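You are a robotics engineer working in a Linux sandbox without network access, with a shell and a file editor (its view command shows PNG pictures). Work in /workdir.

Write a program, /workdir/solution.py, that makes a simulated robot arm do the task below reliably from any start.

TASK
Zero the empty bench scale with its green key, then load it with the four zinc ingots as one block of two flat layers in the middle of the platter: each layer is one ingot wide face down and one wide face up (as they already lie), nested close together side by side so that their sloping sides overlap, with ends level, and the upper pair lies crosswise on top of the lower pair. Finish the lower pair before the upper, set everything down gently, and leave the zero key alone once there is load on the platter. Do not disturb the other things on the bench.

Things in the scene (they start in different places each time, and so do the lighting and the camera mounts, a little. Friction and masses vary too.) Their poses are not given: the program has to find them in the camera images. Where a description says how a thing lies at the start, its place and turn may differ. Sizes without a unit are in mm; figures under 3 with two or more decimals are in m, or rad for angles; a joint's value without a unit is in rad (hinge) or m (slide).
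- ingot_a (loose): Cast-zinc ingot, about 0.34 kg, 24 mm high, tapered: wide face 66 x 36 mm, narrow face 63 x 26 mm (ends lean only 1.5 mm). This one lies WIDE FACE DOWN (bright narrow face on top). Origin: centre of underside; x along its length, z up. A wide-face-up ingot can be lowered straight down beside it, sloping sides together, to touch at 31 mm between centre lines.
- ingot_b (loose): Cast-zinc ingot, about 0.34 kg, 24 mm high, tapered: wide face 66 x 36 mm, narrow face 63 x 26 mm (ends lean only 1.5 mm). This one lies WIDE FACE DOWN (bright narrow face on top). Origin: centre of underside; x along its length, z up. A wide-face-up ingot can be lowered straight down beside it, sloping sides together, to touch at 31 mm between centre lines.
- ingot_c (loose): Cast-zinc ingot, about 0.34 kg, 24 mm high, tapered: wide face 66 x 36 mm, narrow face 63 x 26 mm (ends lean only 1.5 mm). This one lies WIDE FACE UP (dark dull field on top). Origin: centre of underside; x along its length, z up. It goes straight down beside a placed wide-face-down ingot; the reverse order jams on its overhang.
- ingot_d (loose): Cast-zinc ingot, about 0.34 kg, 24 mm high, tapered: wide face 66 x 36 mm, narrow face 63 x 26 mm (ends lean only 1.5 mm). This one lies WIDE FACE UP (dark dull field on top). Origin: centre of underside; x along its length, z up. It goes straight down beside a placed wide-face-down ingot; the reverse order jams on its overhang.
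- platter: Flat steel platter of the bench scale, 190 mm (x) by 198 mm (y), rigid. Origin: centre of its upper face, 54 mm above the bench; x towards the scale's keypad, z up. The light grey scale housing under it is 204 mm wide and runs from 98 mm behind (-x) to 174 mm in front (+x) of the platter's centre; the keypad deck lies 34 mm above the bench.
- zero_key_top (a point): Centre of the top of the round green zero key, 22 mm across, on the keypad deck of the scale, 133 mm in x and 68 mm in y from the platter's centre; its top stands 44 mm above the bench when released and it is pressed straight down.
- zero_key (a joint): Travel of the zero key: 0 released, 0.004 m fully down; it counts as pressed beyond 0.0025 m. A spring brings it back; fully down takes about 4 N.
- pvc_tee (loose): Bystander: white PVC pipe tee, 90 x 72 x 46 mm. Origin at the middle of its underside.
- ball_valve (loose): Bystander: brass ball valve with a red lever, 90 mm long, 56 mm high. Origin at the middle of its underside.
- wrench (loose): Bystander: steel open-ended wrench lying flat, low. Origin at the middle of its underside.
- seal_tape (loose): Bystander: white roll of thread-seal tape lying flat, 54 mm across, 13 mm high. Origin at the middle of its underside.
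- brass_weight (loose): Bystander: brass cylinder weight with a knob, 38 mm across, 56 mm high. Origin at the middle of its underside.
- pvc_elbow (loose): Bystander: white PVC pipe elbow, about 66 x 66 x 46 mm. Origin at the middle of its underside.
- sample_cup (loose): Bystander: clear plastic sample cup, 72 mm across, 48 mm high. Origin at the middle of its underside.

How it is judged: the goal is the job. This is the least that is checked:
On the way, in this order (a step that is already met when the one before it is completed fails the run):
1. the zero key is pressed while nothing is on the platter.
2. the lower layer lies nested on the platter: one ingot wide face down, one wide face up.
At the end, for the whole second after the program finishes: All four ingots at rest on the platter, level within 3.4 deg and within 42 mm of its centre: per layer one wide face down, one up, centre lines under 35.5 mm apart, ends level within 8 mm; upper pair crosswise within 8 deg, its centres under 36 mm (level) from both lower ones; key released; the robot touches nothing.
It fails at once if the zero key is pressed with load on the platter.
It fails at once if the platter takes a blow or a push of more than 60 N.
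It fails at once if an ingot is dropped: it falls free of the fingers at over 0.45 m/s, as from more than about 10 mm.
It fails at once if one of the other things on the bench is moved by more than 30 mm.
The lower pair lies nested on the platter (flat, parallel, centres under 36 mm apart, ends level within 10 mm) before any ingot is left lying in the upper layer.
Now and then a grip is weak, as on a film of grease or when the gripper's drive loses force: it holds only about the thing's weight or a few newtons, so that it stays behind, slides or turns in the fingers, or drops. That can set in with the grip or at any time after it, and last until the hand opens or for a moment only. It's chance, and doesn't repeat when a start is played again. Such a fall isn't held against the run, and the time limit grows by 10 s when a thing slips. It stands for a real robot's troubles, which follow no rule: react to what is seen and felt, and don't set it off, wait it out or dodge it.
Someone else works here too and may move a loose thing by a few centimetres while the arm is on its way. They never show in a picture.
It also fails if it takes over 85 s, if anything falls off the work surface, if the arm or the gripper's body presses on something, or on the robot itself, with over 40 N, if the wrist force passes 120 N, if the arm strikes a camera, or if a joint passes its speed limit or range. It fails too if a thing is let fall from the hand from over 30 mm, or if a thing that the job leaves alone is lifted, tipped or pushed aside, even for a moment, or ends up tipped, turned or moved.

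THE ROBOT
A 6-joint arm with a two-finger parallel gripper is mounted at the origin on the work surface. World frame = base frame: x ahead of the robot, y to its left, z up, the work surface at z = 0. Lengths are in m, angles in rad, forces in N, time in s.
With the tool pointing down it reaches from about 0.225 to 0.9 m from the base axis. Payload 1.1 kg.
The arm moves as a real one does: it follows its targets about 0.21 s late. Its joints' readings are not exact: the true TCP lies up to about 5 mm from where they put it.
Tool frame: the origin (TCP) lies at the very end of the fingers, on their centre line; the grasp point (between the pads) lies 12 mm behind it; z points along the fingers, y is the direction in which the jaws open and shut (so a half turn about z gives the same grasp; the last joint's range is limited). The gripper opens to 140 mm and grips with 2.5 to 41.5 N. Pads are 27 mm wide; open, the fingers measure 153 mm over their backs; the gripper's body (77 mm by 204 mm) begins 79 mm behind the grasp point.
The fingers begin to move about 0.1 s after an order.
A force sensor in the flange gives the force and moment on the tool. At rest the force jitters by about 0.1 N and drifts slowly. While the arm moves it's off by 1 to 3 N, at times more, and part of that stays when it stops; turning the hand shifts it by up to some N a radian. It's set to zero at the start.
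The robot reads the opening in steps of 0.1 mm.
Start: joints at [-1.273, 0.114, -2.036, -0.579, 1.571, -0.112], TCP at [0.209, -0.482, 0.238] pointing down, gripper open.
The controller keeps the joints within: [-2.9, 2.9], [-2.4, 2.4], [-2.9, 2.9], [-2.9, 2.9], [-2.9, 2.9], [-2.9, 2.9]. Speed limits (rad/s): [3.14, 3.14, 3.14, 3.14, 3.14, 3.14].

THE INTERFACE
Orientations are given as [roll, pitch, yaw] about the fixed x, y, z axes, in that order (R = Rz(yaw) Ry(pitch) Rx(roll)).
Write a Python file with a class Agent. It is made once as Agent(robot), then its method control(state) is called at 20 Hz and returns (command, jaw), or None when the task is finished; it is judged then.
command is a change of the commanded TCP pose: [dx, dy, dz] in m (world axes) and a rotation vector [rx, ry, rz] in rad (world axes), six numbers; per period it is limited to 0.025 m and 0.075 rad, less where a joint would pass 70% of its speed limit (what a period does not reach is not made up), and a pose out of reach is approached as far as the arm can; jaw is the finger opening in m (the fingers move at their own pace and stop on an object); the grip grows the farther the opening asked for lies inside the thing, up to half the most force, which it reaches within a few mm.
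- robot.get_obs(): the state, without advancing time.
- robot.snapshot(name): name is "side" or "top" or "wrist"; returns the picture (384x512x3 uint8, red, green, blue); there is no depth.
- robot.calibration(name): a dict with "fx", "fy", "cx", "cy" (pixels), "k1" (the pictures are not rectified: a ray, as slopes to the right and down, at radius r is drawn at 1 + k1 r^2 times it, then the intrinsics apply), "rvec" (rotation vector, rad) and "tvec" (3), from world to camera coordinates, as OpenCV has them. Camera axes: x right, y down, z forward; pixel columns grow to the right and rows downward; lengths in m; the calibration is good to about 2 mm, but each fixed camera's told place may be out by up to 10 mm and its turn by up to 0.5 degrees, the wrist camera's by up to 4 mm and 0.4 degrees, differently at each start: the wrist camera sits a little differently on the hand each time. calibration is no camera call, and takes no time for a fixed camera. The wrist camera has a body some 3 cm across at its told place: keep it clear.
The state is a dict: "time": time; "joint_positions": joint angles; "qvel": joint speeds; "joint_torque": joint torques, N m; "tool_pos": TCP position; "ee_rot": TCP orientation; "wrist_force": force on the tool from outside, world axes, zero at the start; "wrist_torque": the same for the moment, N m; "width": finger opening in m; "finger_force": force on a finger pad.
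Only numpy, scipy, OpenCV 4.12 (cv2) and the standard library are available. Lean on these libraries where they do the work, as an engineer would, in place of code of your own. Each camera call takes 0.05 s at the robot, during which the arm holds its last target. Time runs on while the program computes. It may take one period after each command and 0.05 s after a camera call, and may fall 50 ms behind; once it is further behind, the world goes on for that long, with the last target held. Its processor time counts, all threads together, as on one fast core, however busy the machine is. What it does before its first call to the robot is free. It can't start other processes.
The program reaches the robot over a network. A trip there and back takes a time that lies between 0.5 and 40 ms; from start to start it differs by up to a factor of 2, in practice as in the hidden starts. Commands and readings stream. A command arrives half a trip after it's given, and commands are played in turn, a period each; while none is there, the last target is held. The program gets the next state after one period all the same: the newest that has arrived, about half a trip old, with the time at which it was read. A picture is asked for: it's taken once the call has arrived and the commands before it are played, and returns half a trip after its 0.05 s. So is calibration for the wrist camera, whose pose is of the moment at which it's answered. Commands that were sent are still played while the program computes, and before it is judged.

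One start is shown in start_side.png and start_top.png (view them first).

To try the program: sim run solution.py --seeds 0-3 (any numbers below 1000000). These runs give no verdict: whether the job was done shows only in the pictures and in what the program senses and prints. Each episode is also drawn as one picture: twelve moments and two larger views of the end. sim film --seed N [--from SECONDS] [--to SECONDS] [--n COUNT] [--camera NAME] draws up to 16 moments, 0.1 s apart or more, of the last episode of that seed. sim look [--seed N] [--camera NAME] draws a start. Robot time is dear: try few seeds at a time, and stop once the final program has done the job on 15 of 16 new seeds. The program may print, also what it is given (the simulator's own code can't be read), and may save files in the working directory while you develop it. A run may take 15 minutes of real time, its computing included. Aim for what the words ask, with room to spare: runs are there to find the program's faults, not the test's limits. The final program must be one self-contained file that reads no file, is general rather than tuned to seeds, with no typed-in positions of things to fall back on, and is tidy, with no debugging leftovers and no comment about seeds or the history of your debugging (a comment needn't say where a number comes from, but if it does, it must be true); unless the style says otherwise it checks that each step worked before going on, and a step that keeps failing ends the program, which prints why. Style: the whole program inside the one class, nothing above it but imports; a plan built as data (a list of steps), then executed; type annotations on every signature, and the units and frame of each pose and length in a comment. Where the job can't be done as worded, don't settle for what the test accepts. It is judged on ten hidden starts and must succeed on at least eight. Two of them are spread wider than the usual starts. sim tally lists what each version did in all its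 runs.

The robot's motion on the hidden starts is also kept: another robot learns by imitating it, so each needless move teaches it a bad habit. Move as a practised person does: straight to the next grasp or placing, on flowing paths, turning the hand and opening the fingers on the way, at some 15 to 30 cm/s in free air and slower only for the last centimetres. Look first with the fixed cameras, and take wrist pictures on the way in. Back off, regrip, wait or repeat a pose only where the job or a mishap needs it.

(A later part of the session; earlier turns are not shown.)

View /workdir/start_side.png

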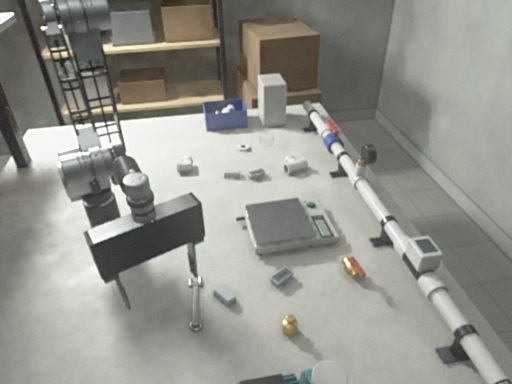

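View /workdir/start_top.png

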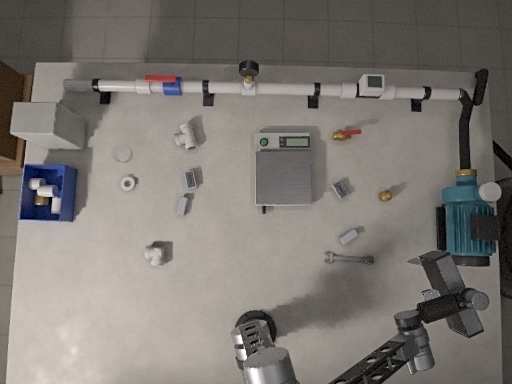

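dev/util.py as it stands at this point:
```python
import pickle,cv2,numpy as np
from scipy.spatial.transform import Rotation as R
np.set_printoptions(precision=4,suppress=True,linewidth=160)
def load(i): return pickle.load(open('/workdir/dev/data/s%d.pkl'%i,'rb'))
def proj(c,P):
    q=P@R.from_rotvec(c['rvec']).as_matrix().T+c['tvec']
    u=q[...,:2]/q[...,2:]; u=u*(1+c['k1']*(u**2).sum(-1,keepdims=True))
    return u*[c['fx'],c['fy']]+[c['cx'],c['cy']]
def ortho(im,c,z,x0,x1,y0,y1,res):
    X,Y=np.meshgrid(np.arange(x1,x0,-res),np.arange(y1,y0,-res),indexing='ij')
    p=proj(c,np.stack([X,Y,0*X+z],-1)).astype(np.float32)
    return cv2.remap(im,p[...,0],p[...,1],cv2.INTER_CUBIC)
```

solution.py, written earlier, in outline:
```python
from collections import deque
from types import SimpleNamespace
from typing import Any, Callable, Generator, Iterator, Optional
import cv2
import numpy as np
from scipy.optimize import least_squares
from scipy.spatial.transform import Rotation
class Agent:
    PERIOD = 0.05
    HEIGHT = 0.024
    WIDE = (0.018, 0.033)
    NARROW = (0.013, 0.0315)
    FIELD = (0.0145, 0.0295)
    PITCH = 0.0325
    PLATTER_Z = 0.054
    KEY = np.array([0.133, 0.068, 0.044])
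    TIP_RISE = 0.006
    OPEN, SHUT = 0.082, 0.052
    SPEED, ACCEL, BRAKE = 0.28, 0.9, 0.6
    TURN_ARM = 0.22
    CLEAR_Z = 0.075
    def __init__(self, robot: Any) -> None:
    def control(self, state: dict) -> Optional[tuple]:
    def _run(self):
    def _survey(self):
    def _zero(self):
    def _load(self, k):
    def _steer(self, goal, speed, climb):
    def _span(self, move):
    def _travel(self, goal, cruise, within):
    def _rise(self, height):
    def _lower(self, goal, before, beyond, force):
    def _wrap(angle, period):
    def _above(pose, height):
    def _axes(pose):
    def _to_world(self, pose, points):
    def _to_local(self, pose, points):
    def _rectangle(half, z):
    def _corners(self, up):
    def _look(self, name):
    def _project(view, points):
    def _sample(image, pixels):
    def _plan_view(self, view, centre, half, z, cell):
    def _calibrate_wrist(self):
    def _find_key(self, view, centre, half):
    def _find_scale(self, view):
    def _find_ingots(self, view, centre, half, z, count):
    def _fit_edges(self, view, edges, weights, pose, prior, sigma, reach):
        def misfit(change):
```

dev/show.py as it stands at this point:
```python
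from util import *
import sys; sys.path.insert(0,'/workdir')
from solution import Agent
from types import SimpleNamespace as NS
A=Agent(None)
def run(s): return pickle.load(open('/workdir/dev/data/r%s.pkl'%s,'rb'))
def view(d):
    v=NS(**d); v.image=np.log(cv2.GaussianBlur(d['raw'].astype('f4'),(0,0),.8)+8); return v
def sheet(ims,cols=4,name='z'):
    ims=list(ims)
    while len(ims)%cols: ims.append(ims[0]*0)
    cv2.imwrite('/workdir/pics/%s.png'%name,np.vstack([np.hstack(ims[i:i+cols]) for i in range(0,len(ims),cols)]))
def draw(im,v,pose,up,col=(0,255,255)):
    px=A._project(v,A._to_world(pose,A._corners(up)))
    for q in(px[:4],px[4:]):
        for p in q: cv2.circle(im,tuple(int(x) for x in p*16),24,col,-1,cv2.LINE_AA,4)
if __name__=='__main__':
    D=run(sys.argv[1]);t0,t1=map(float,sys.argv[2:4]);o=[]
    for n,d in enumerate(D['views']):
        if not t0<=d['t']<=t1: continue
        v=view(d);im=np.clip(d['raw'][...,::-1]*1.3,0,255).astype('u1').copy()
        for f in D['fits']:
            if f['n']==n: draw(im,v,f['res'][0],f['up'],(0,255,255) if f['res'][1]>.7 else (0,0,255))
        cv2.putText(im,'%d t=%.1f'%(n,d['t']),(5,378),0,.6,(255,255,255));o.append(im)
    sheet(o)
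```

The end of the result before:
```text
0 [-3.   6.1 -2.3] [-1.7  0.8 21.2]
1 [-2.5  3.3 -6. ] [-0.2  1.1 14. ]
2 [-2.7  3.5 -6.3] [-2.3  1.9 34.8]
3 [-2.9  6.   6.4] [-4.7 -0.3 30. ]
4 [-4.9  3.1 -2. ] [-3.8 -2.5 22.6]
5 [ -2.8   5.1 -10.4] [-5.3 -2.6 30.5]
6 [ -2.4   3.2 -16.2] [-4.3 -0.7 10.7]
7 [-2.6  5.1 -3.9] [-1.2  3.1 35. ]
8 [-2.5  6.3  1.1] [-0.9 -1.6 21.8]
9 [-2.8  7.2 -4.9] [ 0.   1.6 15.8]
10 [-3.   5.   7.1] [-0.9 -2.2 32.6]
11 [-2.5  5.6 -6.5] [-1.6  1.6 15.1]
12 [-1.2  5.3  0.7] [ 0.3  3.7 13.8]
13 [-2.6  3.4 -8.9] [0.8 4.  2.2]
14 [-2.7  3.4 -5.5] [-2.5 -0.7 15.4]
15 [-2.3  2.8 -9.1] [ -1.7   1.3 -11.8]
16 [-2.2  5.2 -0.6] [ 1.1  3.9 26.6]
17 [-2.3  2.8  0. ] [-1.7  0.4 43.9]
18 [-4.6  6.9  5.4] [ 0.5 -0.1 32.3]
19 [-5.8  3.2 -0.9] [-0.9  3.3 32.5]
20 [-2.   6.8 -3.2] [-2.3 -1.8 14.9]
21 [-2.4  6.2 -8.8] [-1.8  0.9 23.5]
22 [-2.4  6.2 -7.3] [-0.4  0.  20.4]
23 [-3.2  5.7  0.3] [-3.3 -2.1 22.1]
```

```bash
cd /workdir; cat > solution.py <<'E'
from collections import deque
from itertools import permutations, product
from types import SimpleNamespace
from typing import Any, Generator, Iterator, Optional, Sequence

import cv2
import numpy as np
from scipy.optimize import least_squares
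from scipy.spatial.transform import Rotation


class Agent:
    """Zeroes the bench scale, then stacks four ingots on it as two nested, crosswise pairs.

    Units are m, rad, s and N unless a comment says px. A pose is [x, y, z, yaw, pitch, roll],
    in the world frame as the arm's readings have it unless a comment names another frame.
    Hand frame:  origin at the TCP, x towards the wrist camera, y along the jaws, z up the fingers.
    Ingot frame: origin at the centre of the underside, x across, y along its length, z up.
    Scale frame: origin on the bench under the platter's centre, x towards the keypad, z up.
    Ingots are gripped by their ends, which leaves the sloping sides free to nest.
    Actions are generators that yield once a period, and raise RuntimeError when a check fails.
    """

    # Ingot (m, ingot frame); the faces and the dark field are half sizes in x and y.
    HEIGHT = 0.024
    WIDE = (0.018, 0.033)
    NARROW = (0.013, 0.0315)
    FIELD = (0.0145, 0.0295)
    SPACING = 0.0322  # m between the centre lines of a pair; they touch at 0.031

    # Scale (m, scale frame).
    PLATTER_Z = 0.054
    KEY = np.array([0.133, 0.068, 0.044])
    KEY_TRAVEL = 0.004
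    KEY_TO_DISPLAY = 0.122  # along -y
    HOUSING = ((-0.098, -0.102), (0.174, 0.102))  # lowest and highest (x, y)

    # Hand and motion.
    OPEN, SHUT = 0.079, 0.055  # m, jaw orders around and onto an ingot
    HOLDING = (0.0605, 0.070)  # m, openings that mean an ingot is held by its ends
    TIP_RISE = 0.004  # m, fingertips above the underside of a gripped ingot
    CLEAR_Z = 0.075  # m above the bench, over the scale and every bystander
    PERIOD = 0.05  # s
    SPEED, CLIMB, CREEP = 0.28, 0.2, 0.012  # m/s: level, vertical, and into contact
    ACCEL, BRAKE = 0.9, 0.6  # m/s^2
    TURN_ARM = 0.25  # m of travel that take as long as one rad of turning
    TRIES = 4

    # Standard deviations (m and rad, ordered as a pose) of the guess that a fit starts from.
    RESTING = np.array([0.004, 0.004, 0.0007, 0.07, 0.002, 0.002])
    IN_HAND = np.array([0.003, 0.0006, 0.004, 0.04, 0.03, 0.005])
    TUMBLED = np.array([0.003, 0.003, 0.002, 0.06, 0.08, 0.08])
    MOUNTED = np.array([0.0025, 0.0025, 0.0025, 0.003, 0.002, 0.002])
    GOOD_FIT = 0.7  # least share of an outline that must lie on edges in the picture

    # From log RGB to brightness and two tints, each in units of a clearly visible step.
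    CONTRAST = np.float32([[1, 1, 1], [-1, 0, 1], [-1, 2, -1]]).T / np.float32([0.24, 0.03, 0.05])

    def __init__(self, robot: Any) -> None:
        cv2.setNumThreads(1)
        self.robot = robot
        self.state: dict = {}
        self.hand = np.zeros(6)  # hand pose as read
        self.command: Optional[np.ndarray] = None  # hand pose as ordered
        self.velocity = np.zeros(6)  # of the command, m/s and rad/s
        self.offset = np.zeros(6)  # steady part of reading minus command, m and rad
        self.jaw = 0.14  # m
        self.history: deque = deque(maxlen=30)
        self.lens: dict = {}  # wrist camera intrinsics, px
        self.mount = np.zeros(6)  # wrist camera pose, hand frame
        self.scale = np.zeros(6)  # scale pose; its z is the bench height as the arm reads it
        self.top_shift = np.zeros(2)  # m, world x and y: wrist camera's finding minus top camera's
        self.block: list[SimpleNamespace] = []  # the ingots, in loading order
        self.held: Optional[np.ndarray] = None  # pose of the gripped ingot, hand frame
        self.program = self._execute()

    def control(self, state: dict) -> Optional[tuple[np.ndarray, float]]:
        self.state = state
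        self.hand = self._hand_pose(state)
        if self.command is None:
            self.command = self.hand.copy()
        before = self.command.copy()
        self.history.append(SimpleNamespace(time=state["time"], command=before, hand=self.hand,
                                            push=state["wrist_force"][2]))
        try:
            next(self.program)
        except StopIteration:
            return None
        turn = Rotation.from_matrix(self._axes(self.command) @ self._axes(before).T)
        return np.r_[self.command[:3] - before[:3], turn.as_rotvec()], self.jaw

    # ------------------------------------------------------------------ the plan

    def _build_plan(self) -> list[dict]:
        """The job as a list of steps; "back" is how many steps to go back after a failure."""
        plan = [dict(name="zero the scale", action=self._press_key, args=(), back=0)]
        for ingot in self.block:
            label = f"{'upper' if ingot.layer else 'lower'} ingot, wide face {'up' if ingot.up else 'down'}"
            plan.append(dict(name=f"pick {label}", action=self._pick, args=(ingot,), back=0))
            plan.append(dict(name=f"place {label}", action=self._place, args=(ingot,), back=1))
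        plan.append(dict(name="withdraw", action=self._withdraw, args=(), back=0))
        return plan

    def _execute(self) -> Iterator[None]:
        for _ in range(self.TRIES):
            try:
                self._survey()
                break
            except RuntimeError as trouble:
                print(f"survey: {trouble}")
        else:
            print("Stopped: the survey keeps failing.")
            return
        plan = self._build_plan()
        failures = [0] * len(plan)
        index = 0
        while index < len(plan):
            step = plan[index]
            try:
                yield from step["action"](*step["args"])
                index += 1
            except RuntimeError as trouble:
                print(f"{self.state['time']:.1f} s, {step['name']}: {trouble}")
                failures[index] += 1
                if failures[index] == self.TRIES:
                    print(f"Stopped: '{step['name']}' keeps failing: {trouble}.")
                    return
                index -= step["back"]
        spacings = [abs(self._relative(self.block[i].pose, self.block[i + 1].pose)[0]) for i in (0, 2)]
        print(f"Done: centre lines {spacings[0] * 1e3:.1f} mm apart below, {spacings[1] * 1e3:.1f} mm above.")

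    def _survey(self) -> None:
        """Finds everything with the top camera and picks the order with the least travel and turning."""
        view = self._look("top")
        self._calibrate_wrist()
        self.scale = self._find_scale(view)
        # The free bench in front of the arm: centre and half size, m, world x and y.
        found = sorted(self._find_by_tint(view, (0.49, 0.0), (0.3, 0.56), 4), key=lambda blob: blob.shade)
        scores = [blob.score for blob in found]
        if min(scores) < 0.4 * max(scores) or found[2].shade - found[1].shade < 0.08:
            raise RuntimeError("two ingots of each kind are not in view")
        start = self._over_key(self.CLEAR_Z)
        options = []
        for ups, downs, quarters in product(permutations(found[:2]), permutations(found[2:]),
                                            ((0, 1), (0, -1), (1, 0), (-1, 0))):
            block, cost, here = [], 0.0, start
            for index, blob in enumerate((downs[0], ups[0], downs[1], ups[1])):
                there = self.scale + [0, 0, 0, quarters[index // 2] * np.pi / 2, 0, 0]
                cost += self._best_grip(blob.pose, here, there)[0]
                block.append(SimpleNamespace(index=index, layer=index // 2, up=index % 2 == 1,
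                                             pose=blob.pose.copy(), place_yaw=there[3], lost=False))
                here = there
            options.append((cost, block))
        self.block = min(options, key=lambda option: option[0])[1]

    def _best_grip(self, pose: np.ndarray, source: np.ndarray, target: np.ndarray) -> tuple[float, np.ndarray]:
        """Cost (m) and pose of the ingot's half turn that best suits a trip source, ingot, target."""
        neutral = np.arctan2(pose[1], pose[0]) - 0.12  # rad, hand yaw with the last joint near zero
        options = []
        for yaw in (neutral - 1.05, neutral + 1.05):  # keeps the last joint within about 2.6 rad
            grip = self._facing(pose, yaw)
            options.append((sum(self._span(leg) + 0.05 * abs(leg[3]) for leg in (grip - source, target - grip)), grip))
        return min(options, key=lambda option: option[0])

    def _slot(self, ingot: SimpleNamespace) -> np.ndarray:
        """Pose where an ingot belongs, going by where the ones before it lie."""
        if ingot.up:
            neighbour = self._facing(self.block[ingot.index - 1].pose, ingot.place_yaw)
            slot = self._compose(neighbour, np.r_[-self.SPACING, np.zeros(5)])
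        else:
            centre = np.r_[self.scale[:3], ingot.place_yaw, 0, 0]
            if ingot.layer:
                crosswise = [below.pose + [0, 0, 0, np.pi / 2, 0, 0] for below in self.block[:2]]
                centre = np.mean([self._facing(pose, ingot.place_yaw) for pose in crosswise], axis=0)
            slot = self._compose(centre, np.r_[self.SPACING / 2, np.zeros(5)])
        return np.r_[slot[:2], self._level(ingot.layer), slot[3], 0, 0]

    def _in_slot(self, ingot: SimpleNamespace) -> bool:
        slot = self._slot(ingot)
        error = self._relative(slot, self._facing(ingot.pose, slot[3]))
        # Allowed error in the slot's frame: x and y in m, yaw in rad.
        across, along, yaw = ((0.002, 0.004, 0.05) if ingot.up else
                              (0.005, 0.005, 0.06) if ingot.layer else (0.01, 0.01, 0.15))
        return bool(np.all(abs(error) < [across, along, 0.004, yaw, 0.05, 0.05]))

    def _level(self, layers: int) -> float:
        """World z (m) on top of that many layers on the platter."""
        return self.scale[2] + self.PLATTER_Z + layers * self.HEIGHT

    def _over_key(self, height: float) -> np.ndarray:
        """Hand pose over the zero key, at a height (m) above the bench."""
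        return self._compose(self.scale, np.r_[self.KEY[:2], height, 0, 0, 0])

    # ------------------------------------------------------------------ actions

    def _press_key(self) -> Iterator[None]:
        """Presses the key with shut fingers; its end stop also gives the bench height."""
        self.jaw = 0.0
        yield from self._rise(0.06)
        yield from self._travel(self._over_key(self.CLEAR_Z), 0.11, lag=0.09)
        view = self._look("wrist")
        expected = self._over_key(0.0)[:2]
        shift = self._find_key(view, expected, (0.05, 0.05)) - expected
        self.top_shift += shift
        for pose in [self.scale] + [ingot.pose for ingot in self.block]:
            pose[:2] += shift
        yield from self._travel(self._over_key(self.CLEAR_Z), 0.11)
        bottom = self._over_key(self.KEY[2] - self.KEY_TRAVEL)
        if not (yield from self._touch_down(bottom, doubt=0.006, force=6.5)):
            raise RuntimeError("the key's end stop was not felt")
        spring, free = ([past.push for past in self.history if low < past.hand[2] - self.hand[2] < high]
                        for low, high in ((0.0003, 0.003), (0.005, 0.02)))  # m above the stop
        if not spring or not free or np.median(spring) - np.median(free) < 1.0:
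            raise RuntimeError("the key's spring was not felt")
        self.scale[2] += self.hand[2] - bottom[2]

    def _pick(self, ingot: SimpleNamespace) -> Iterator[None]:
        if self.held is not None:
            return
        if ingot.lost:
            yield from self._search(ingot)
            if self._in_slot(ingot):
                return
        stack = self._level(ingot.layer + ingot.up)
        ingot.pose = self._best_grip(ingot.pose, self.command, self._slot(ingot))[1]
        hover = max(self.scale[2] + self.CLEAR_Z, ingot.pose[2] + 0.055)  # world z, m
        yield from self._rise(min(stack, hover))
        self.jaw = self.OPEN
        yield from self._travel(self._at_height(ingot.pose, hover), max(stack, hover) + 0.03, lag=0.035)
        self._locate(self._look("wrist"), ingot, 0.06)
        yield from self._travel(self._at_height(ingot.pose, hover), hover)
        while self.command[2] > ingot.pose[2] + 0.05:
            yield from self._steer(self._grip_pose(ingot), 0.15, trim=True)
        aimed = ingot.pose
        self._locate(self._look("wrist"), ingot, 0.06)
        if np.linalg.norm(ingot.pose[:2] - aimed[:2]) > 0.008:
            raise RuntimeError("the ingot moved")
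        goal = self._grip_pose(ingot)
        while self.hand[2] > goal[2] + 0.004:
            if self._extra_push() > 7.0:
                yield from self._halt()
                raise RuntimeError("the fingers met something on the way down")
            yield from self._steer(goal, 0.1, trim=True)
        yield from self._grip(goal)
        self.held = self._relative(self.hand, ingot.pose) * [1, 0, 1, 1, 1, 1]

    def _grip_pose(self, ingot: SimpleNamespace) -> np.ndarray:
        return self._compose(ingot.pose, np.r_[0, 0, self.TIP_RISE, 0, 0, 0])

    def _grip(self, goal: np.ndarray) -> Iterator[None]:
        """Closes the fingers at a hand pose, and once more if the grip feels wrong."""
        for _ in range(2):
            self.jaw = self.SHUT
            for _ in range(14):
                yield from self._steer(goal, 0.1)
                if self.state["finger_force"] > 12.0 and self.HOLDING[0] < self.state["width"] < self.HOLDING[1]:
                    return
            yield from self._release()
        raise RuntimeError("no firm grip")

    def _release(self) -> Iterator[None]:
        self.held, self.jaw = None, self.OPEN
        for _ in range(20):
            yield
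            if self.state["width"] > self.HOLDING[1]:
                return
        raise RuntimeError("the fingers do not open")

    def _place(self, ingot: SimpleNamespace) -> Iterator[None]:
        if self.held is None:
            return
        for _ in self._carry(ingot):
            if self.state["width"] < self.HOLDING[0]:
                self.held, ingot.lost = None, True
                if self.velocity[2] < 0 and self._span(self.velocity) < 0.05:
                    yield from self._halt()
                raise RuntimeError("the ingot slipped out of the fingers")
            ingot.pose = self._compose(self.hand, self.held)
            yield
        yield from self._release()
        yield from self._rise(self._level(ingot.layer + 1))
        view = self._look("wrist")
        ingot.pose[2], ingot.pose[4:] = self._level(ingot.layer), 0.0
        if ingot.up:
            self._refit(view, self.block[ingot.index - 1])
        ingot.lost = not self._refit(view, ingot)
        if ingot.lost or not self._in_slot(ingot):
            raise RuntimeError("the ingot does not lie where it belongs")

    def _carry(self, ingot: SimpleNamespace) -> Iterator[None]:
        """Brings the held ingot over its slot, aims by a picture of both, and sets it down."""
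        stack = self._level(ingot.layer + ingot.up) - self.held[2]  # world z (m) of the hand, ingot on the stack
        yield from self._rise(max(self._level(0) - self.held[2], stack - 0.025, min(stack, self.hand[2] + 0.03)))
        yield from self._travel(self._at_height(self._place_pose(ingot), stack + 0.015), stack + 0.032, lag=0.012)
        view = self._look("wrist")
        self._measure_held(view, ingot)
        if ingot.up:
            neighbour = self.block[ingot.index - 1]
            self._hide(view, self._to_world(self._compose(view.hand, self.held), self._corners(ingot.up)))
            self._locate(view, neighbour, 0.05)
        goal = self._place_pose(ingot)
        if self._span(goal - self.offset - self.command) > 0.012:
            hover = goal[2] + self.HEIGHT * ingot.up + 0.012
            yield from self._travel(self._at_height(goal, hover), hover)
        if not (yield from self._touch_down(goal, doubt=0.002, force=5.0)):
            raise RuntimeError("nothing was felt under the ingot")
        if self.hand[2] > goal[2] + 0.003:
            self._measure_held(self._look("wrist"), ingot)
            if self.hand[2] > self._place_pose(ingot)[2] + 0.004:
                raise RuntimeError("the ingot came to rest too high")

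    def _place_pose(self, ingot: SimpleNamespace) -> np.ndarray:
        """Hand pose that puts the held ingot in its slot."""
        return self._compose(self._slot(ingot), self._relative(self.held, np.zeros(6)))

    def _search(self, ingot: SimpleNamespace) -> Iterator[None]:
        """Looks for a lost ingot from above its last known place; the top camera is the fallback."""
        self.jaw = self.OPEN
        near_scale = self._on_scale(ingot.pose[:3], margin=0.03)
        height = self._level(ingot.layer + 1) + 0.06 if near_scale else self.scale[2] + 0.11  # world z, m
        yield from self._rise(height - 0.04)
        yield from self._travel(np.r_[ingot.pose[:2], height, self.command[3], 0, 0], height, lag=0.01)
        view = self._look("wrist")
        for placed in self.block[:ingot.index]:
            self._refit(view, placed)
        try:
            self._locate(view, ingot, 0.1)
        except RuntimeError:
            for blob in self._find_by_tint(self._look("top"), ingot.pose[:2], (0.2, 0.2), 4):
                blob.pose[:2] += self.top_shift
                if not self._is_other(blob.pose, ingot):
                    ingot.pose = blob.pose
                    break
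            raise

    def _withdraw(self) -> Iterator[None]:
        goal = self._at_height(self.command + self.offset, self._level(2) + 0.05)
        while self.hand[2] < goal[2] - 0.01:
            yield from self._steer(goal, self.CLIMB)

    # ------------------------------------------------------------------ motion

    def _steer(self, goal: np.ndarray, climb: float, trim: bool = False) -> Iterator[None]:
        """One period towards a hand pose, at most `climb` m/s vertically, with limited acceleration."""
        if trim:
            self._trim()
        error = goal - self.offset - self.command
        vertical = np.eye(6)[2]
        kick, most = self.BRAKE * self.PERIOD, self.ACCEL * self.PERIOD  # m/s
        for axes, size, limit in ((1 - vertical, self._span, self.SPEED), (vertical, np.linalg.norm, climb)):
            distance = size(error * axes)
            pace = min(limit, np.sqrt(kick ** 2 + 2 * self.BRAKE * distance) - kick)
            change = (error * pace / max(distance, 1e-9) - self.velocity) * axes
            self.velocity += change * most / max(size(change), most)
        self.command += self.velocity * self.PERIOD
        yield

    def _trim(self) -> None:
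        """Learns the arm's steady sideways and yaw error from its reading and its lagged command."""
        ages = self.state["time"] - np.array([past.time for past in self.history])
        weights = np.exp(-ages / 0.13) * (ages > 0.09)  # a delay, then a first-order lag, s
        lagged = np.average([past.command for past in self.history], axis=0, weights=weights)
        if self._span(lagged - self.command) < 0.003:
            self.offset += 0.15 * (self.hand - lagged - self.offset) * [1, 1, 0, 1, 0, 0]

    def _span(self, move: np.ndarray) -> float:
        """Level length of a change of pose in m, turning counted by TURN_ARM."""
        return max(np.linalg.norm(move[:2]), np.linalg.norm(move[3:]) * self.TURN_ARM)

    def _travel(self, goal: np.ndarray, cruise: float, lag: Optional[float] = None) -> Iterator[None]:
        """Arcs to a hand pose by way of world z `cruise` (m). Returns, still moving, when the
        command is all but there or, given `lag`, when the hand itself is that near (m)."""
        deadline = self.state["time"] + 8.0
        while self.state["time"] < deadline:
            left = self._span(goal - self.offset - self.command)
            if left < 0.003 if lag is None else self._span(goal - self.hand) < lag and self.hand[2] > goal[2] - 0.01:
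                return
            height = goal[2] + (cruise - goal[2]) * min(1.0, left / 0.05)
            glide = np.clip(1.2 * self.SPEED * (self.command[2] - goal[2]) / max(left, 1e-3), 0.03, 0.15)
            yield from self._steer(self._at_height(goal, height), self.CLIMB if height > self.command[2] else glide,
                                   trim=left < 0.003)
        raise RuntimeError("the hand does not reach its goal")

    def _rise(self, height: float) -> Iterator[None]:
        """Goes straight up and returns, still moving, as the command passes world z `height` (m)."""
        goal = self._at_height(self.command + self.offset, height + 0.03)
        while self.command[2] < height:
            yield from self._steer(goal, self.CLIMB)

    def _touch_down(self, goal: np.ndarray, doubt: float, force: float) -> Generator[None, None, bool]:
        """Descends on a hand pose, creeping from `doubt` (m) above it, until `force` (N) pushes back."""
        floor = goal[2] - doubt - 0.005  # world z, m
        while self.hand[2] > floor:
            creeping = self.hand[2] < goal[2] + doubt + 0.006
            if self._extra_push() > (force if creeping else force + 2.0):
                yield from self._halt()
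                return True
            climb = min(0.12, self.CREEP + 5.0 * max(0.0, self.command[2] - goal[2] - doubt))
            yield from self._steer(self._at_height(goal, floor - 0.02), climb, trim=self.hand[2] > goal[2] + doubt)
        return False

    def _extra_push(self) -> float:
        """Upward force on the hand (N) beyond what the drifting sensor has shown lately."""
        return self.history[-1].push - np.median([past.push for past in self.history][-20:])

    def _halt(self) -> Iterator[None]:
        """Ends a descent by pulling the command, which runs ahead, back to the hand."""
        self.velocity = np.zeros(6)
        self.command[2] += np.clip(self.hand[2] - 0.001 - self.command[2], 0.0, 0.02)
        yield

    # ------------------------------------------------------------------ geometry

    def _hand_pose(self, state: dict) -> np.ndarray:
        roll, pitch, yaw = state["ee_rot"]
        near = yaw if self.command is None else self.command[3]
        return np.r_[state["tool_pos"], near + self._wrap(yaw - near), pitch, self._wrap(roll - np.pi)]

    @staticmethod
    def _wrap(angle: float) -> float:
        return (angle + np.pi) % (2 * np.pi) - np.pi

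    @staticmethod
    def _at_height(pose: np.ndarray, z: float) -> np.ndarray:
        return np.r_[pose[:2], z, pose[3:]]

    @staticmethod
    def _facing(pose: np.ndarray, yaw: float) -> np.ndarray:
        """The same ingot pose, its frame turned by half turns to lie nearest to a yaw."""
        halves = round((yaw - pose[3]) / np.pi)
        return np.r_[pose[:3], pose[3] + halves * np.pi, pose[4:] * (-1.0) ** halves]

    @staticmethod
    def _axes(pose: np.ndarray) -> np.ndarray:
        return Rotation.from_euler("ZYX", pose[3:]).as_matrix()

    def _to_world(self, frame: np.ndarray, points: np.ndarray) -> np.ndarray:
        return points @ self._axes(frame).T + frame[:3]

    def _to_local(self, frame: np.ndarray, points: np.ndarray) -> np.ndarray:
        return (points - frame[:3]) @ self._axes(frame)

    def _compose(self, frame: np.ndarray, local: np.ndarray) -> np.ndarray:
        """World pose of a pose given in a frame."""
        angles = Rotation.from_matrix(self._axes(frame) @ self._axes(local)).as_euler("ZYX")
        angles[0] = frame[3] + self._wrap(angles[0] - frame[3])
        return np.r_[self._to_world(frame, local[:3]), angles]

    def _relative(self, frame: np.ndarray, pose: np.ndarray) -> np.ndarray:
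        """A world pose, given in a frame."""
        angles = Rotation.from_matrix(self._axes(frame).T @ self._axes(pose)).as_euler("ZYX")
        return np.r_[self._to_local(frame, pose[:3]), angles]

    @staticmethod
    def _rectangle(half: Sequence[float], z: float) -> np.ndarray:
        """Corners (m) of a level rectangle about the origin, anticlockwise from above."""
        return np.array([[sx * half[0], sy * half[1], z] for sx, sy in ((1, 1), (-1, 1), (-1, -1), (1, -1))])

    def _corners(self, up: bool) -> np.ndarray:
        """An ingot's four bottom and four top corners, m, ingot frame."""
        bottom, top = (self.NARROW, self.WIDE) if up else (self.WIDE, self.NARROW)
        return np.vstack([self._rectangle(bottom, 0.0), self._rectangle(top, self.HEIGHT)])

    def _on_scale(self, points: np.ndarray, margin: float) -> np.ndarray:
        """Whether world points lie over the scale's housing, grown by a margin (m)."""
        local = self._to_local(self.scale, points)[..., :2]
        return np.all((local + margin > self.HOUSING[0]) & (local - margin < self.HOUSING[1]), axis=-1)

    # ------------------------------------------------------------------ cameras

    def _look(self, name: str) -> SimpleNamespace:
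        """A picture (log RGB), its lens, the camera pose, and a mask of what the hand leaves clear."""
        picture = cv2.GaussianBlur(self.robot.snapshot(name).astype(np.float32), (0, 0), 0.8)
        view = SimpleNamespace(image=cv2.log(picture + 8), clear=np.ones(picture.shape[:2], np.uint8))
        if name != "wrist":
            view.lens = self.robot.calibration(name)
            view.camera = self._camera_pose(view.lens)
            return view
        after = self.robot.get_obs()  # read one period after the picture was taken
        share = 1 - self.PERIOD / max(after["time"] - self.state["time"], self.PERIOD)
        view.hand = self.hand + share * (self._hand_pose(after) - self.hand)
        view.lens, view.camera = self.lens, self._compose(view.hand, self.mount)
        inner = self.state["width"] / 2
        # A finger and the gripper's body, m, hand frame.
        finger = np.array([(x, inner + y, z) for x in (-0.014, 0.014)
                           for y, z in ((0, 0), (0.007, 0), (0, 0.1), (0.016, 0.1))])
        body = np.array([(x, y, 0.122) for x in (0.029, 0.015) for y in (-0.03, 0.01, 0.05)])
        for part in (finger, finger * [1, -1, 1], body):
            self._hide(view, self._to_world(view.hand, part))
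        return view

    @staticmethod
    def _camera_pose(calibration: dict) -> np.ndarray:
        to_world = Rotation.from_rotvec(calibration["rvec"]).inv()
        return np.r_[-to_world.apply(calibration["tvec"]), to_world.as_euler("ZYX")]

    def _calibrate_wrist(self) -> None:
        """Corrects the wrist camera's told mounting by where it sees the finger pads."""
        self.lens = self.robot.calibration("wrist")
        self.mount = self._relative(self.hand, self._camera_pose(self.lens))
        view = self._look("wrist")
        view.clear[:] = 1
        y = self.state["width"] / 2
        # The tip edge and the far edge of each pad, m, hand frame.
        pads = np.array([[(0.009, -y, 0.004), (-0.009, -y, 0.004)], [(-0.0127, -y, 0.006), (-0.0127, -y, 0.044)],
                         [(-0.009, y, 0.004), (0.009, y, 0.004)], [(-0.0127, y, 0.044), (-0.0127, y, 0.006)]])
        hand, quality = self._fit_edges(view, pads, True, view.hand, self.MOUNTED)
        if quality < 0.5:
            raise RuntimeError("the wrist camera does not see the finger pads")
        self.mount = self._relative(hand, view.camera)

    def _project(self, view: SimpleNamespace, points: np.ndarray) -> np.ndarray:
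        """World points (m) to picture columns and rows (px)."""
        local = self._to_local(view.camera, points)
        slopes = local[..., :2] / np.maximum(local[..., 2:], 0.01)
        slopes *= 1 + view.lens["k1"] * np.minimum((slopes ** 2).sum(-1, keepdims=True), 2.0)
        return slopes * [view.lens["fx"], view.lens["fy"]] + [view.lens["cx"], view.lens["cy"]]

    def _hide(self, view: SimpleNamespace, points: np.ndarray) -> None:
        """Masks what lies behind the convex body with these world corners (m)."""
        cv2.fillConvexPoly(view.clear, cv2.convexHull(self._project(view, points).round().astype(np.int32)), 0)

    @staticmethod
    def _sample(image: np.ndarray, pixels: np.ndarray, border: int = cv2.BORDER_REPLICATE) -> np.ndarray:
        return cv2.remap(image, pixels.astype(np.float32), None, cv2.INTER_LINEAR, borderMode=border)

    def _plan_view(self, view: SimpleNamespace, centre: Sequence[float], half: Sequence[float], z: float,
                   cell: float) -> tuple[np.ndarray, np.ndarray, np.ndarray]:
        """World points of a level grid (all lengths m), their colours, and whether they are in sight."""
        x, y = np.meshgrid(*(middle + np.arange(-reach, reach, cell) for middle, reach in zip(centre, half)))
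        grid = np.stack([x, y, np.full_like(x, z)], -1)
        pixels = self._project(view, grid)
        return grid, self._sample(view.image, pixels), self._sample(view.clear, pixels, cv2.BORDER_CONSTANT) > 0

    # ------------------------------------------------------------------ finding things

    def _find_key(self, view: SimpleNamespace, centre: Sequence[float], half: Sequence[float]) -> np.ndarray:
        """World x and y (m) of the greenest spot in a window."""
        grid, colour, _ = self._plan_view(view, centre, half, self.KEY[2], 0.002)
        colour = cv2.GaussianBlur(colour - np.median(colour[::4, ::4], axis=(0, 1)), (0, 0), 1)
        green = colour[..., 1] - np.maximum(colour[..., 0], colour[..., 2])
        peak = np.unravel_index(cv2.blur(green, (7, 7)).argmax(), green.shape)
        if green[peak] < 0.1:
            raise RuntimeError("the green key is not in view")
        labels = cv2.connectedComponents((green > green[peak] / 2).astype(np.uint8))[1]
        return grid[labels == labels[peak]].mean(0)[:2]

    def _find_scale(self, view: SimpleNamespace) -> np.ndarray:
        """Scale pose from its green key and the pale green display beside it."""
        key = self._find_key(view, (0.53, 0.0), (0.3, 0.45))
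        grid, colour, _ = self._plan_view(view, key, (0.19, 0.19), self.KEY[2], 0.002)
        green = cv2.GaussianBlur(colour @ self.CONTRAST[:, 2], (0, 0), 1.5)
        green -= np.median(green)
        ring = abs(np.linalg.norm(grid[..., :2] - key, axis=-1) - self.KEY_TO_DISPLAY) < 0.01
        peak = np.unravel_index((cv2.blur(green, (9, 9)) * ring).argmax(), green.shape)
        labels = cv2.connectedComponents((green > 0.7 * green[peak]).astype(np.uint8))[1]
        leftward = key - grid[labels == labels[peak]].mean(0)[:2]
        at_key = np.r_[key, self.KEY[2], np.arctan2(-leftward[0], leftward[1]), 0, 0]
        return self._compose(at_key, np.r_[-self.KEY, 0, 0, 0])

    def _find_by_tint(self, view: SimpleNamespace, centre: Sequence[float], half: Sequence[float],
                      count: int) -> list[SimpleNamespace]:
        """Rough poses of ingots on the bench in a window (m, world): zinc is bluer than the bench,
        in shadow too. A blob's shade is its middle against its rim, negative for the dark field."""
        cell = 0.003  # m
        grid, colour, clear = self._plan_view(view, centre, np.add(half, 0.03), self.scale[2] + 0.017, cell)
        light, blue = colour.mean(-1), colour[..., 2] - colour[..., 0]
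        bench = clear & ~self._on_scale(grid, margin=0.004)
        if not bench.any():
            return []
        blue -= np.median(blue[bench])
        painted = cv2.dilate((cv2.blur(blue, (3, 3)) > 0.35).astype(np.uint8), np.ones((7, 7))) > 0
        blue = np.clip(blue, -0.02, 0.2) * (bench & ~painted & (light > np.median(light) - 1.3))
        yaws = np.arange(18) * np.pi / 18
        scores = []
        for yaw in yaws:
            outside = (abs(self._patch(yaw, cell)) - self.WIDE).max(-1)
            core, rim = np.clip(-outside / cell, 0, 1), (outside > 0.002) & (outside < 0.012)
            scores.append(cv2.filter2D(blue, -1, core / core.sum() - rim / rim.sum()))
        blobs = self._peaks(np.array(scores) * np.all(abs(grid[..., :2] - centre) < half, axis=-1),
                            grid, yaws, self.scale[2], count, 0.04)
        for blob in blobs:
            outside = (abs(self._to_local(blob.pose, grid)[..., :2]) - self.WIDE).max(-1)
            blob.shade = light[outside < -0.01].mean() - light[abs(outside + 0.003) < 0.002].mean()
        return blobs

    def _find_by_outline(self, view: SimpleNamespace, centre: Sequence[float], reach: float, z: float,
                         up: bool) -> list[SimpleNamespace]:
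        """Rough poses, within `reach` (m), of ingots resting at world z (m), by their top's outline."""
        cell = 0.002  # m
        grid, colour, clear = self._plan_view(view, centre, (reach + 0.035,) * 2, z + self.HEIGHT, cell)
        clear = cv2.erode(clear.astype(np.uint8), np.ones((3, 3)))
        slope_y, slope_x = np.gradient(colour @ self.CONTRAST, axis=(0, 1))
        yaws = np.arange(30) * np.pi / 30
        edges = [np.tanh(np.linalg.norm(slope_x * np.cos(yaw) + slope_y * np.sin(yaw), axis=-1)) * clear
                 for yaw in yaws]
        scores = []
        for yaw, across, along in zip(yaws, edges, np.roll(edges, len(yaws) // 2, axis=0)):
            outside = abs(self._patch(yaw, cell)) - (self.FIELD if up else self.NARROW)
            lines = np.clip(1 - abs(outside) / cell, 0, 1) * (outside[..., ::-1] < 0)
            scores.append(cv2.filter2D(across - along, -1, (lines[..., 0] - lines[..., 1]) / lines.sum()))
        return self._peaks(np.array(scores), grid, yaws, z, 4, 0.008)

    def _patch(self, yaw: float, cell: float) -> np.ndarray:
        """A filter kernel's cells as x and y (m) in the frame of an ingot at that yaw."""
        steps = np.arange(-round(0.05 / cell), round(0.05 / cell) + 1) * cell
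        return np.stack(np.meshgrid(steps, steps), -1) @ self._axes(np.r_[0, 0, 0, yaw, 0, 0])[:2, :2]

    @staticmethod
    def _peaks(scores: np.ndarray, grid: np.ndarray, yaws: np.ndarray, z: float, count: int,
               apart: float) -> list[SimpleNamespace]:
        """The best poses in a stack of score maps, at world z and at least `apart` from each other (m)."""
        best, peaks = scores.max(0), []
        for _ in range(count):
            row, column = np.unravel_index(best.argmax(), best.shape)
            pose = np.r_[grid[row, column, :2], z, yaws[scores[:, row, column].argmax()], 0, 0]
            peaks.append(SimpleNamespace(pose=pose, score=best[row, column]))
            best[np.linalg.norm(grid - grid[row, column], axis=-1) < apart] = -np.inf
        return peaks

    def _is_other(self, pose: np.ndarray, ingot: SimpleNamespace) -> bool:
        """Whether a pose is that of one of the other ingots."""
        return any(np.linalg.norm(other.pose[:3] - pose[:3]) < 0.018 for other in self.block if other is not ingot)

    def _refit(self, view: SimpleNamespace, ingot: SimpleNamespace) -> bool:
        """Refines an ingot's pose if it is seen within a few mm of where it was thought to be."""
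        pose, quality = self._fit_ingot(view, ingot.pose, ingot.up, self.RESTING)
        if quality >= self.GOOD_FIT:
            ingot.pose = pose
        return quality >= self.GOOD_FIT

    def _locate(self, view: SimpleNamespace, ingot: SimpleNamespace, reach: float) -> None:
        """Finds an ingot in a wrist picture, within `reach` (m) of where it was thought to be."""
        if not ingot.lost and self._refit(view, ingot):
            return
        centre = ingot.pose[:2]
        blobs = [blob for blob in self._find_by_tint(view, centre, (reach, reach), 2) if blob.score > 0.012]
        if self._on_scale(ingot.pose[:3], margin=reach if ingot.lost else 0.0):
            for layers in range(ingot.layer + ingot.up + 1):
                blobs += [blob for blob in self._find_by_outline(view, centre, reach, self._level(layers), ingot.up)
                          if self._is_supported(blob.pose, ingot, layers)]
        guesses = [self._facing(blob.pose, ingot.pose[3]) for blob in blobs]
        fits = [self._fit_ingot(view, guess, ingot.up, self.RESTING) for guess in guesses]
        fits = [fit for fit in fits if fit[1] >= self.GOOD_FIT and not self._is_other(fit[0], ingot)]
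        ingot.lost = not fits
        if ingot.lost:
            raise RuntimeError("the ingot is not seen lying flat with its proper face up")
        ingot.pose = max(fits, key=lambda fit: fit[1])[0]

    def _is_supported(self, pose: np.ndarray, ingot: SimpleNamespace, layers: int) -> bool:
        """Whether there is something for an ingot to rest on at a pose that many layers up."""
        if layers == 0:
            return bool(self._on_scale(pose[:3], margin=0.0))
        return any(below.layer == layers - 1 and np.linalg.norm(below.pose[:2] - pose[:2]) < 0.036
                   for below in self.block[:ingot.index])

    def _measure_held(self, view: SimpleNamespace, ingot: SimpleNamespace) -> None:
        """Updates the ingot's pose in the hand, allowing that it has slid or turned between the pads."""
        pose, quality = self._fit_ingot(view, self._compose(view.hand, self.held), ingot.up, self.IN_HAND, False)
        if quality < 0.85:
            for slide, pitch in product((0.0, 0.008), np.linspace(-0.6, 0.6, 9)):  # m and rad, hand frame
                pivot = np.r_[self.held[0], 0, self.HEIGHT / 2 - self.TIP_RISE - slide, 0, pitch, 0]
                guess = self._compose(view.hand, self._compose(pivot, np.r_[0, 0, -self.HEIGHT / 2, 0, 0, 0]))
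                other, rival = self._fit_ingot(view, guess, ingot.up, self.IN_HAND, False)
                rival -= 0.05 + 0.2 * abs(pitch)
                if rival > quality:
                    pose, quality = other, rival
        if quality >= self.GOOD_FIT:
            self.held = self._relative(view.hand, pose)
            if abs(self.held[4]) < 0.06:  # rad; too small a tilt to trust, so keep the top's place and level it
                top = self._to_world(self.held, np.array([0, 0, self.HEIGHT]))
                self.held = np.r_[top - [0, 0, self.HEIGHT], self.held[3], 0, 0]

    def _fit_ingot(self, view: SimpleNamespace, guess: np.ndarray, up: bool, sigma: np.ndarray,
                   masked: bool = True) -> tuple[np.ndarray, float]:
        """Pose and fit quality, from the dark field or else from the level edges that are in sight."""
        top = self._rectangle(self.FIELD if up else self.NARROW, self.HEIGHT)
        edges = list(zip(top, np.roll(top, -1, axis=0)))
        if not up:
            eye, base = self._to_local(guess, view.camera[:3]), self._rectangle(self.WIDE, 0.0)
            for side, (start, end) in enumerate(zip(base, np.roll(base, -1, axis=0))):
                normal, ray = np.cross(end - start, top[side] - start), eye - start
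                if normal @ ray > 0:
                    edges[side] = (start, end)
        edges = np.array([(start + 0.12 * (end - start), end - 0.12 * (end - start)) for start, end in edges])
        return self._fit_edges(view, edges, up, guess, sigma, masked)

    def _fit_edges(self, view: SimpleNamespace, edges: np.ndarray, dark: bool, guess: np.ndarray,
                   sigma: np.ndarray, masked: bool = False) -> tuple[np.ndarray, float]:
        """Fits a body's straight edges (m, its own frame; anticlockwise in the picture) near a guessed
        pose. `dark` says that they bound a dark area, `masked` that the hand may hide them.
        Returns the pose and the share of the edges that were found where it puts them."""
        points = np.linspace(edges[:, 0], edges[:, 1], 12, axis=1)
        pixels = self._project(view, self._to_world(guess, points))
        tangents = np.gradient(pixels, axis=1).reshape(-1, 2)
        tangents /= np.linalg.norm(tangents, axis=1, keepdims=True)
        points, pixels, normals = points.reshape(-1, 3), pixels.reshape(-1, 2), tangents[:, ::-1] * [-1, 1]

        def shifts(change: np.ndarray) -> np.ndarray:
            """Outward move (px) of each point for a change of pose given in sigmas."""
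            return ((self._project(view, self._to_world(guess + change * sigma, points)) - pixels) * normals).sum(1)

        # Edge strength along each point's outward normal, every quarter px.
        steps = np.arange(-160, 161) / 4
        lines = pixels[:, None] + steps[:, None] * normals[:, None]
        profile = np.mean([self._sample(view.image, lines + side * tangents[:, None]) for side in (-2, 0, 2)], axis=0)
        jump = (profile[:, 8:] - profile[:, :-8]) @ self.CONTRAST
        strength = np.maximum(jump[..., 0], 0) if dark else np.linalg.norm(jump, axis=-1)
        steps = steps[4:-4]
        if masked:
            strength *= self._sample(view.clear, lines[:, 4:-4], cv2.BORDER_CONSTANT)

        # Coarse: the best of a grid of poses out to two sigmas, about 2.5 px apart.
        jacobian = np.array([shifts(unit) for unit in np.eye(6)])
        counts = np.round(2 * abs(jacobian).max(1) / 2.5)
        trials = np.stack(np.meshgrid(*(np.arange(-n, n + 1) * 2 / max(n, 1) for n in counts)), -1).reshape(-1, 6)
        rows = np.arange(len(points))
        columns = np.clip(((trials @ jacobian - steps[0]) * 4).astype(int), 10, len(steps) - 11)
        best = cv2.blur(strength / (1 + strength), (9, 1))[rows, columns].sum(1).argmax()

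        # Fine: robust least squares on the strongest edge near each point.
        near = columns[best][:, None] + np.arange(-10, 11)
        found = near[rows, strength[rows[:, None], near].argmax(1)]
        seen = strength[rows, found] > 0.5

        def misfit(change: np.ndarray) -> np.ndarray:
            return np.r_[(shifts(change) - steps[found]) * seen, np.tile(change, 4) / 4]

        fit = least_squares(misfit, trials[best], loss="soft_l1", f_scale=0.5, max_nfev=8)
        return guess + fit.x * sigma, float(np.mean(seen & (abs(fit.fun[rows]) < 1.3)))
E
cd dev; cat > show.py <<'E'
from util import *
import sys,time; sys.path.insert(0,'/workdir')
from solution import Agent
from types import SimpleNamespace as NS
A=Agent(None)
def run(s): return pickle.load(open('/workdir/dev/data/r%s.pkl'%s,'rb'))
def view(d):
    v=NS(**d); v.image=np.log(cv2.GaussianBlur(d['raw'].astype('f4'),(0,0),.8)+8); return v
def sheet(ims,cols=4,name='z'):
    ims=list(ims)
    while len(ims)%cols: ims.append(ims[0]*0)
    cv2.imwrite('/workdir/pics/%s.png'%name,np.vstack([np.hstack(ims[i:i+cols]) for i in range(0,len(ims),cols)]))
def draw(im,v,pose,up,col=(0,255,255)):
    for p in A._project(v,A._to_world(pose,A._corners(up))): cv2.circle(im,tuple(int(x) for x in np.clip(p,-99,999)*16),24,col,-1,cv2.LINE_AA,4)
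def fits(s):
    D=run(s)
    for f in D['fits']:
        v=D['views'][f['n']];p=f['res'][0]
        print(f['n'],'%.1f'%v['t'],'U' if f['up'] else 'D',np.round(p[:4]*1000,1),'q%.2f'%f['res'][1],'d',np.round(A._relative(f['prior'],p)*1000,1),'hand',np.round(A._relative(v['hand'],p)[:4]*1000,1))
if __name__=='__main__':
    D=run(sys.argv[1]);t0,t1=map(float,sys.argv[2:4]);o=[]
    for n,d in enumerate(D['views']):
        if not t0<=d['t']<=t1: continue
        v=view(d);im=np.clip(d['raw'][...,::-1]*1.3,0,255).astype('u1').copy()
        cv2.drawContours(im,cv2.findContours(d['clear'],1,1)[0],-1,(255,100,0),1)
        for f in D['fits']:
            if f['n']==n: draw(im,v,f['res'][0],f['up'],(0,255,255) if f['res'][1]>.7 else (0,0,255))
        cv2.putText(im,'%d t=%.1f'%(n,d['t']),(5,378),0,.6,(255,255,255));o.append(im)
    sheet(o)
E
python3 - <<'E'
# check the new fit on the pictures already recorded
from show import *
class Rb:
    def __init__(s,d): s.d=d
    def snapshot(s,n): return s.d[n]
    def calibration(s,n): return s.d[n+'_cal']
    def get_obs(s): return s.d['state']
for i in range(0,24,2):
    d=load(i);a=Agent(Rb(d));a.control(d['state']);print(i,np.round((a.mount[:3]-[.0679,.011,.174])*1000,1),[(g.pose[:2].round(2).tolist(),round(float(g.place_yaw),1)) for g in a.block])
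for s in(12,13):
    D=run(s);T=[l[0]['time'] for l in D['log']];H=np.array([A._hand_pose(l[0]) for l in D['log']])
    for f in D['fits']:
        d=D['views'][f['n']];v=view(d);old=d['hand'].copy();old[5]=A._wrap(old[5]-np.pi)
        m=A._relative(old,np.r_[d['origin'],R.from_matrix(d['axes']).as_euler('ZYX')])
        k=T.index(d['t']);tp=T[k+1]-.1;v.hand=np.array([np.interp(tp,T,H[:,i]) for i in range(6)]);v.camera=A._compose(v.hand,m);v.clear=np.ones((384,512),'u1')
        g=f['res'][0].copy();g[4:]=0;t=time.time()
        if g[2]<.03: A.scale=D['scale']+[0,0,-.002,0,0,0];g=A._facing(A._find_by_tint(v,g[:2],(.03,.03),1)[0].pose,g[3]);sg=A.RESTING
        elif abs(g[2]-v.hand[2])<.02: g=A._compose(v.hand,np.r_[.005,0,-.002,0,0,0]);sg=A.IN_HAND
        else: continue
        t1=time.time();p,q=A._fit_ingot(v,g,f['up'],sg);print(f['n'],f['up'],np.round((p if sg is A.RESTING else A._relative(v.hand,p))*1000,1),round(q,2),'ms',int((t1-t)*1e3),int((time.time()-t1)*1e3))
E
```

```text
0 [-0.1  1.2 -0.6] [([0.53, 0.18], -0.3), ([0.47, 0.44], -0.3), ([0.66, -0.27], -1.8), ([0.41, -0.24], -1.8)]
2 [2.1 1.1 1.1] [([0.61, 0.21], -0.2), ([0.61, -0.19], -0.2), ([0.44, -0.3], 1.4), ([0.48, 0.36], 1.4)]
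4 [-2.   0.2  3.8] [([0.4, 0.37], -0.2), ([0.52, -0.38], -0.2), ([0.56, -0.21], 1.4), ([0.63, 0.23], 1.4)]
6 [-0.5  1.3 -2.5] [([0.54, -0.3], -0.1), ([0.46, 0.39], -0.1), ([0.59, -0.37], -1.6), ([0.54, 0.43], -1.6)]
8 [ 0.2 -0.9 -0.3] [([0.57, 0.18], 0.1), ([0.36, -0.4], 0.1), ([0.49, 0.33], -1.4), ([0.54, -0.39], -1.4)]
10 [ 0.2 -2.2  2.7] [([0.6, 0.25], -1.8), ([0.45, -0.32], -1.8), ([0.4, 0.32], -0.2), ([0.62, -0.28], -0.2)]
12 [-2.  -0.1 -1.9] [([0.63, -0.24], -0.2), ([0.41, -0.18], -0.2), ([0.35, 0.27], -1.7), ([0.51, 0.22], -1.7)]
14 [0.8 0.9 0.1] [([0.5, 0.42], 0.2), ([0.34, 0.42], 0.2), ([0.49, -0.18], -1.4), ([0.46, -0.31], -1.4)]
16 [ 1.4 -0.3 -1.4] [([0.4, 0.39], -0.1), ([0.51, 0.21], -0.1), ([0.48, -0.42], -1.6), ([0.39, -0.31], -1.6)]
18 [ 1.5  1.  -2.1] [([0.62, 0.31], -0.2), ([0.62, -0.25], -0.2), ([0.48, 0.38], -1.8), ([0.48, -0.33], -1.8)]
20 [-0.9  0.4 -0.9] [([0.53, 0.19], 0.0), ([0.45, 0.32], 0.0), ([0.53, -0.35], 1.6), ([0.42, -0.36], 1.6)]
22 [0.5 0.9 1.8] [([0.37, 0.29], 0.1), ([0.54, 0.24], 0.1), ([0.63, -0.27], 1.6), ([0.43, -0.32], 1.6)]
3 False [ 623.2 -256.4   -8.   586.8    0.3   -1.1] 1.0 ms 11 8
4 False [ 624.2 -254.5   -4.1  586.     1.     0.1] 1.0 ms 10 8
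5 False [ 630.5 -261.1   -3.1  636.8    1.2   -0.4] 0.9 ms 10 8
7 False [  0.7  -1.9 -11.5 -43.6  18.6   0.3] 0.42 ms 0 13
9 True [ 501.2  211.8   -4.7 1258.    -0.6    0. ] 1.0 ms 11 7
10 True [ 502.4  211.6   -3.9 1263.2   -1.1   -0.1] 1.0 ms 12 7
11 True [ 498.3  212.3   -1.4 1307.5   -1.7   -0.1] 0.98 ms 13 11
13 True [  4.9   0.1  -5.7 -63.3  82.2   0.6] 0.17 ms 0 12
15 False [ 345.6  262.4   -1.3 1478.3    1.1   -0.7] 0.96 ms 11 8
16 False [ 346.4  262.4   -1.4 1515.     1.9   -0.6] 0.73 ms 10 7
17 False [ 346.3  261.5   -2.5 1488.2    2.4   -0.6] 0.73 ms 10 10
19 False [  3.5  -1.3   2.    9.6 -19.    1.8] 0.56 ms 0 11
21 True [ 405.9 -185.8   -5.3   31.9   -0.8    0.1] 1.0 ms 12 9
22 True [ 406.1 -184.5   -3.9   29.8   -0.7    0. ] 1.0 ms 11 8
23 True [ 406.5 -189.1   -2.5   15.5   -1.5   -0.3] 1.0 ms 13 8
25 True [  7.8  -1.9  -8.7 -10.3 -97.8  -1.1] 0.88 ms 0 11
Traceback (most recent call last):
  File "<stdin>", line 15, in <module>
IndexError: list index out of range
```

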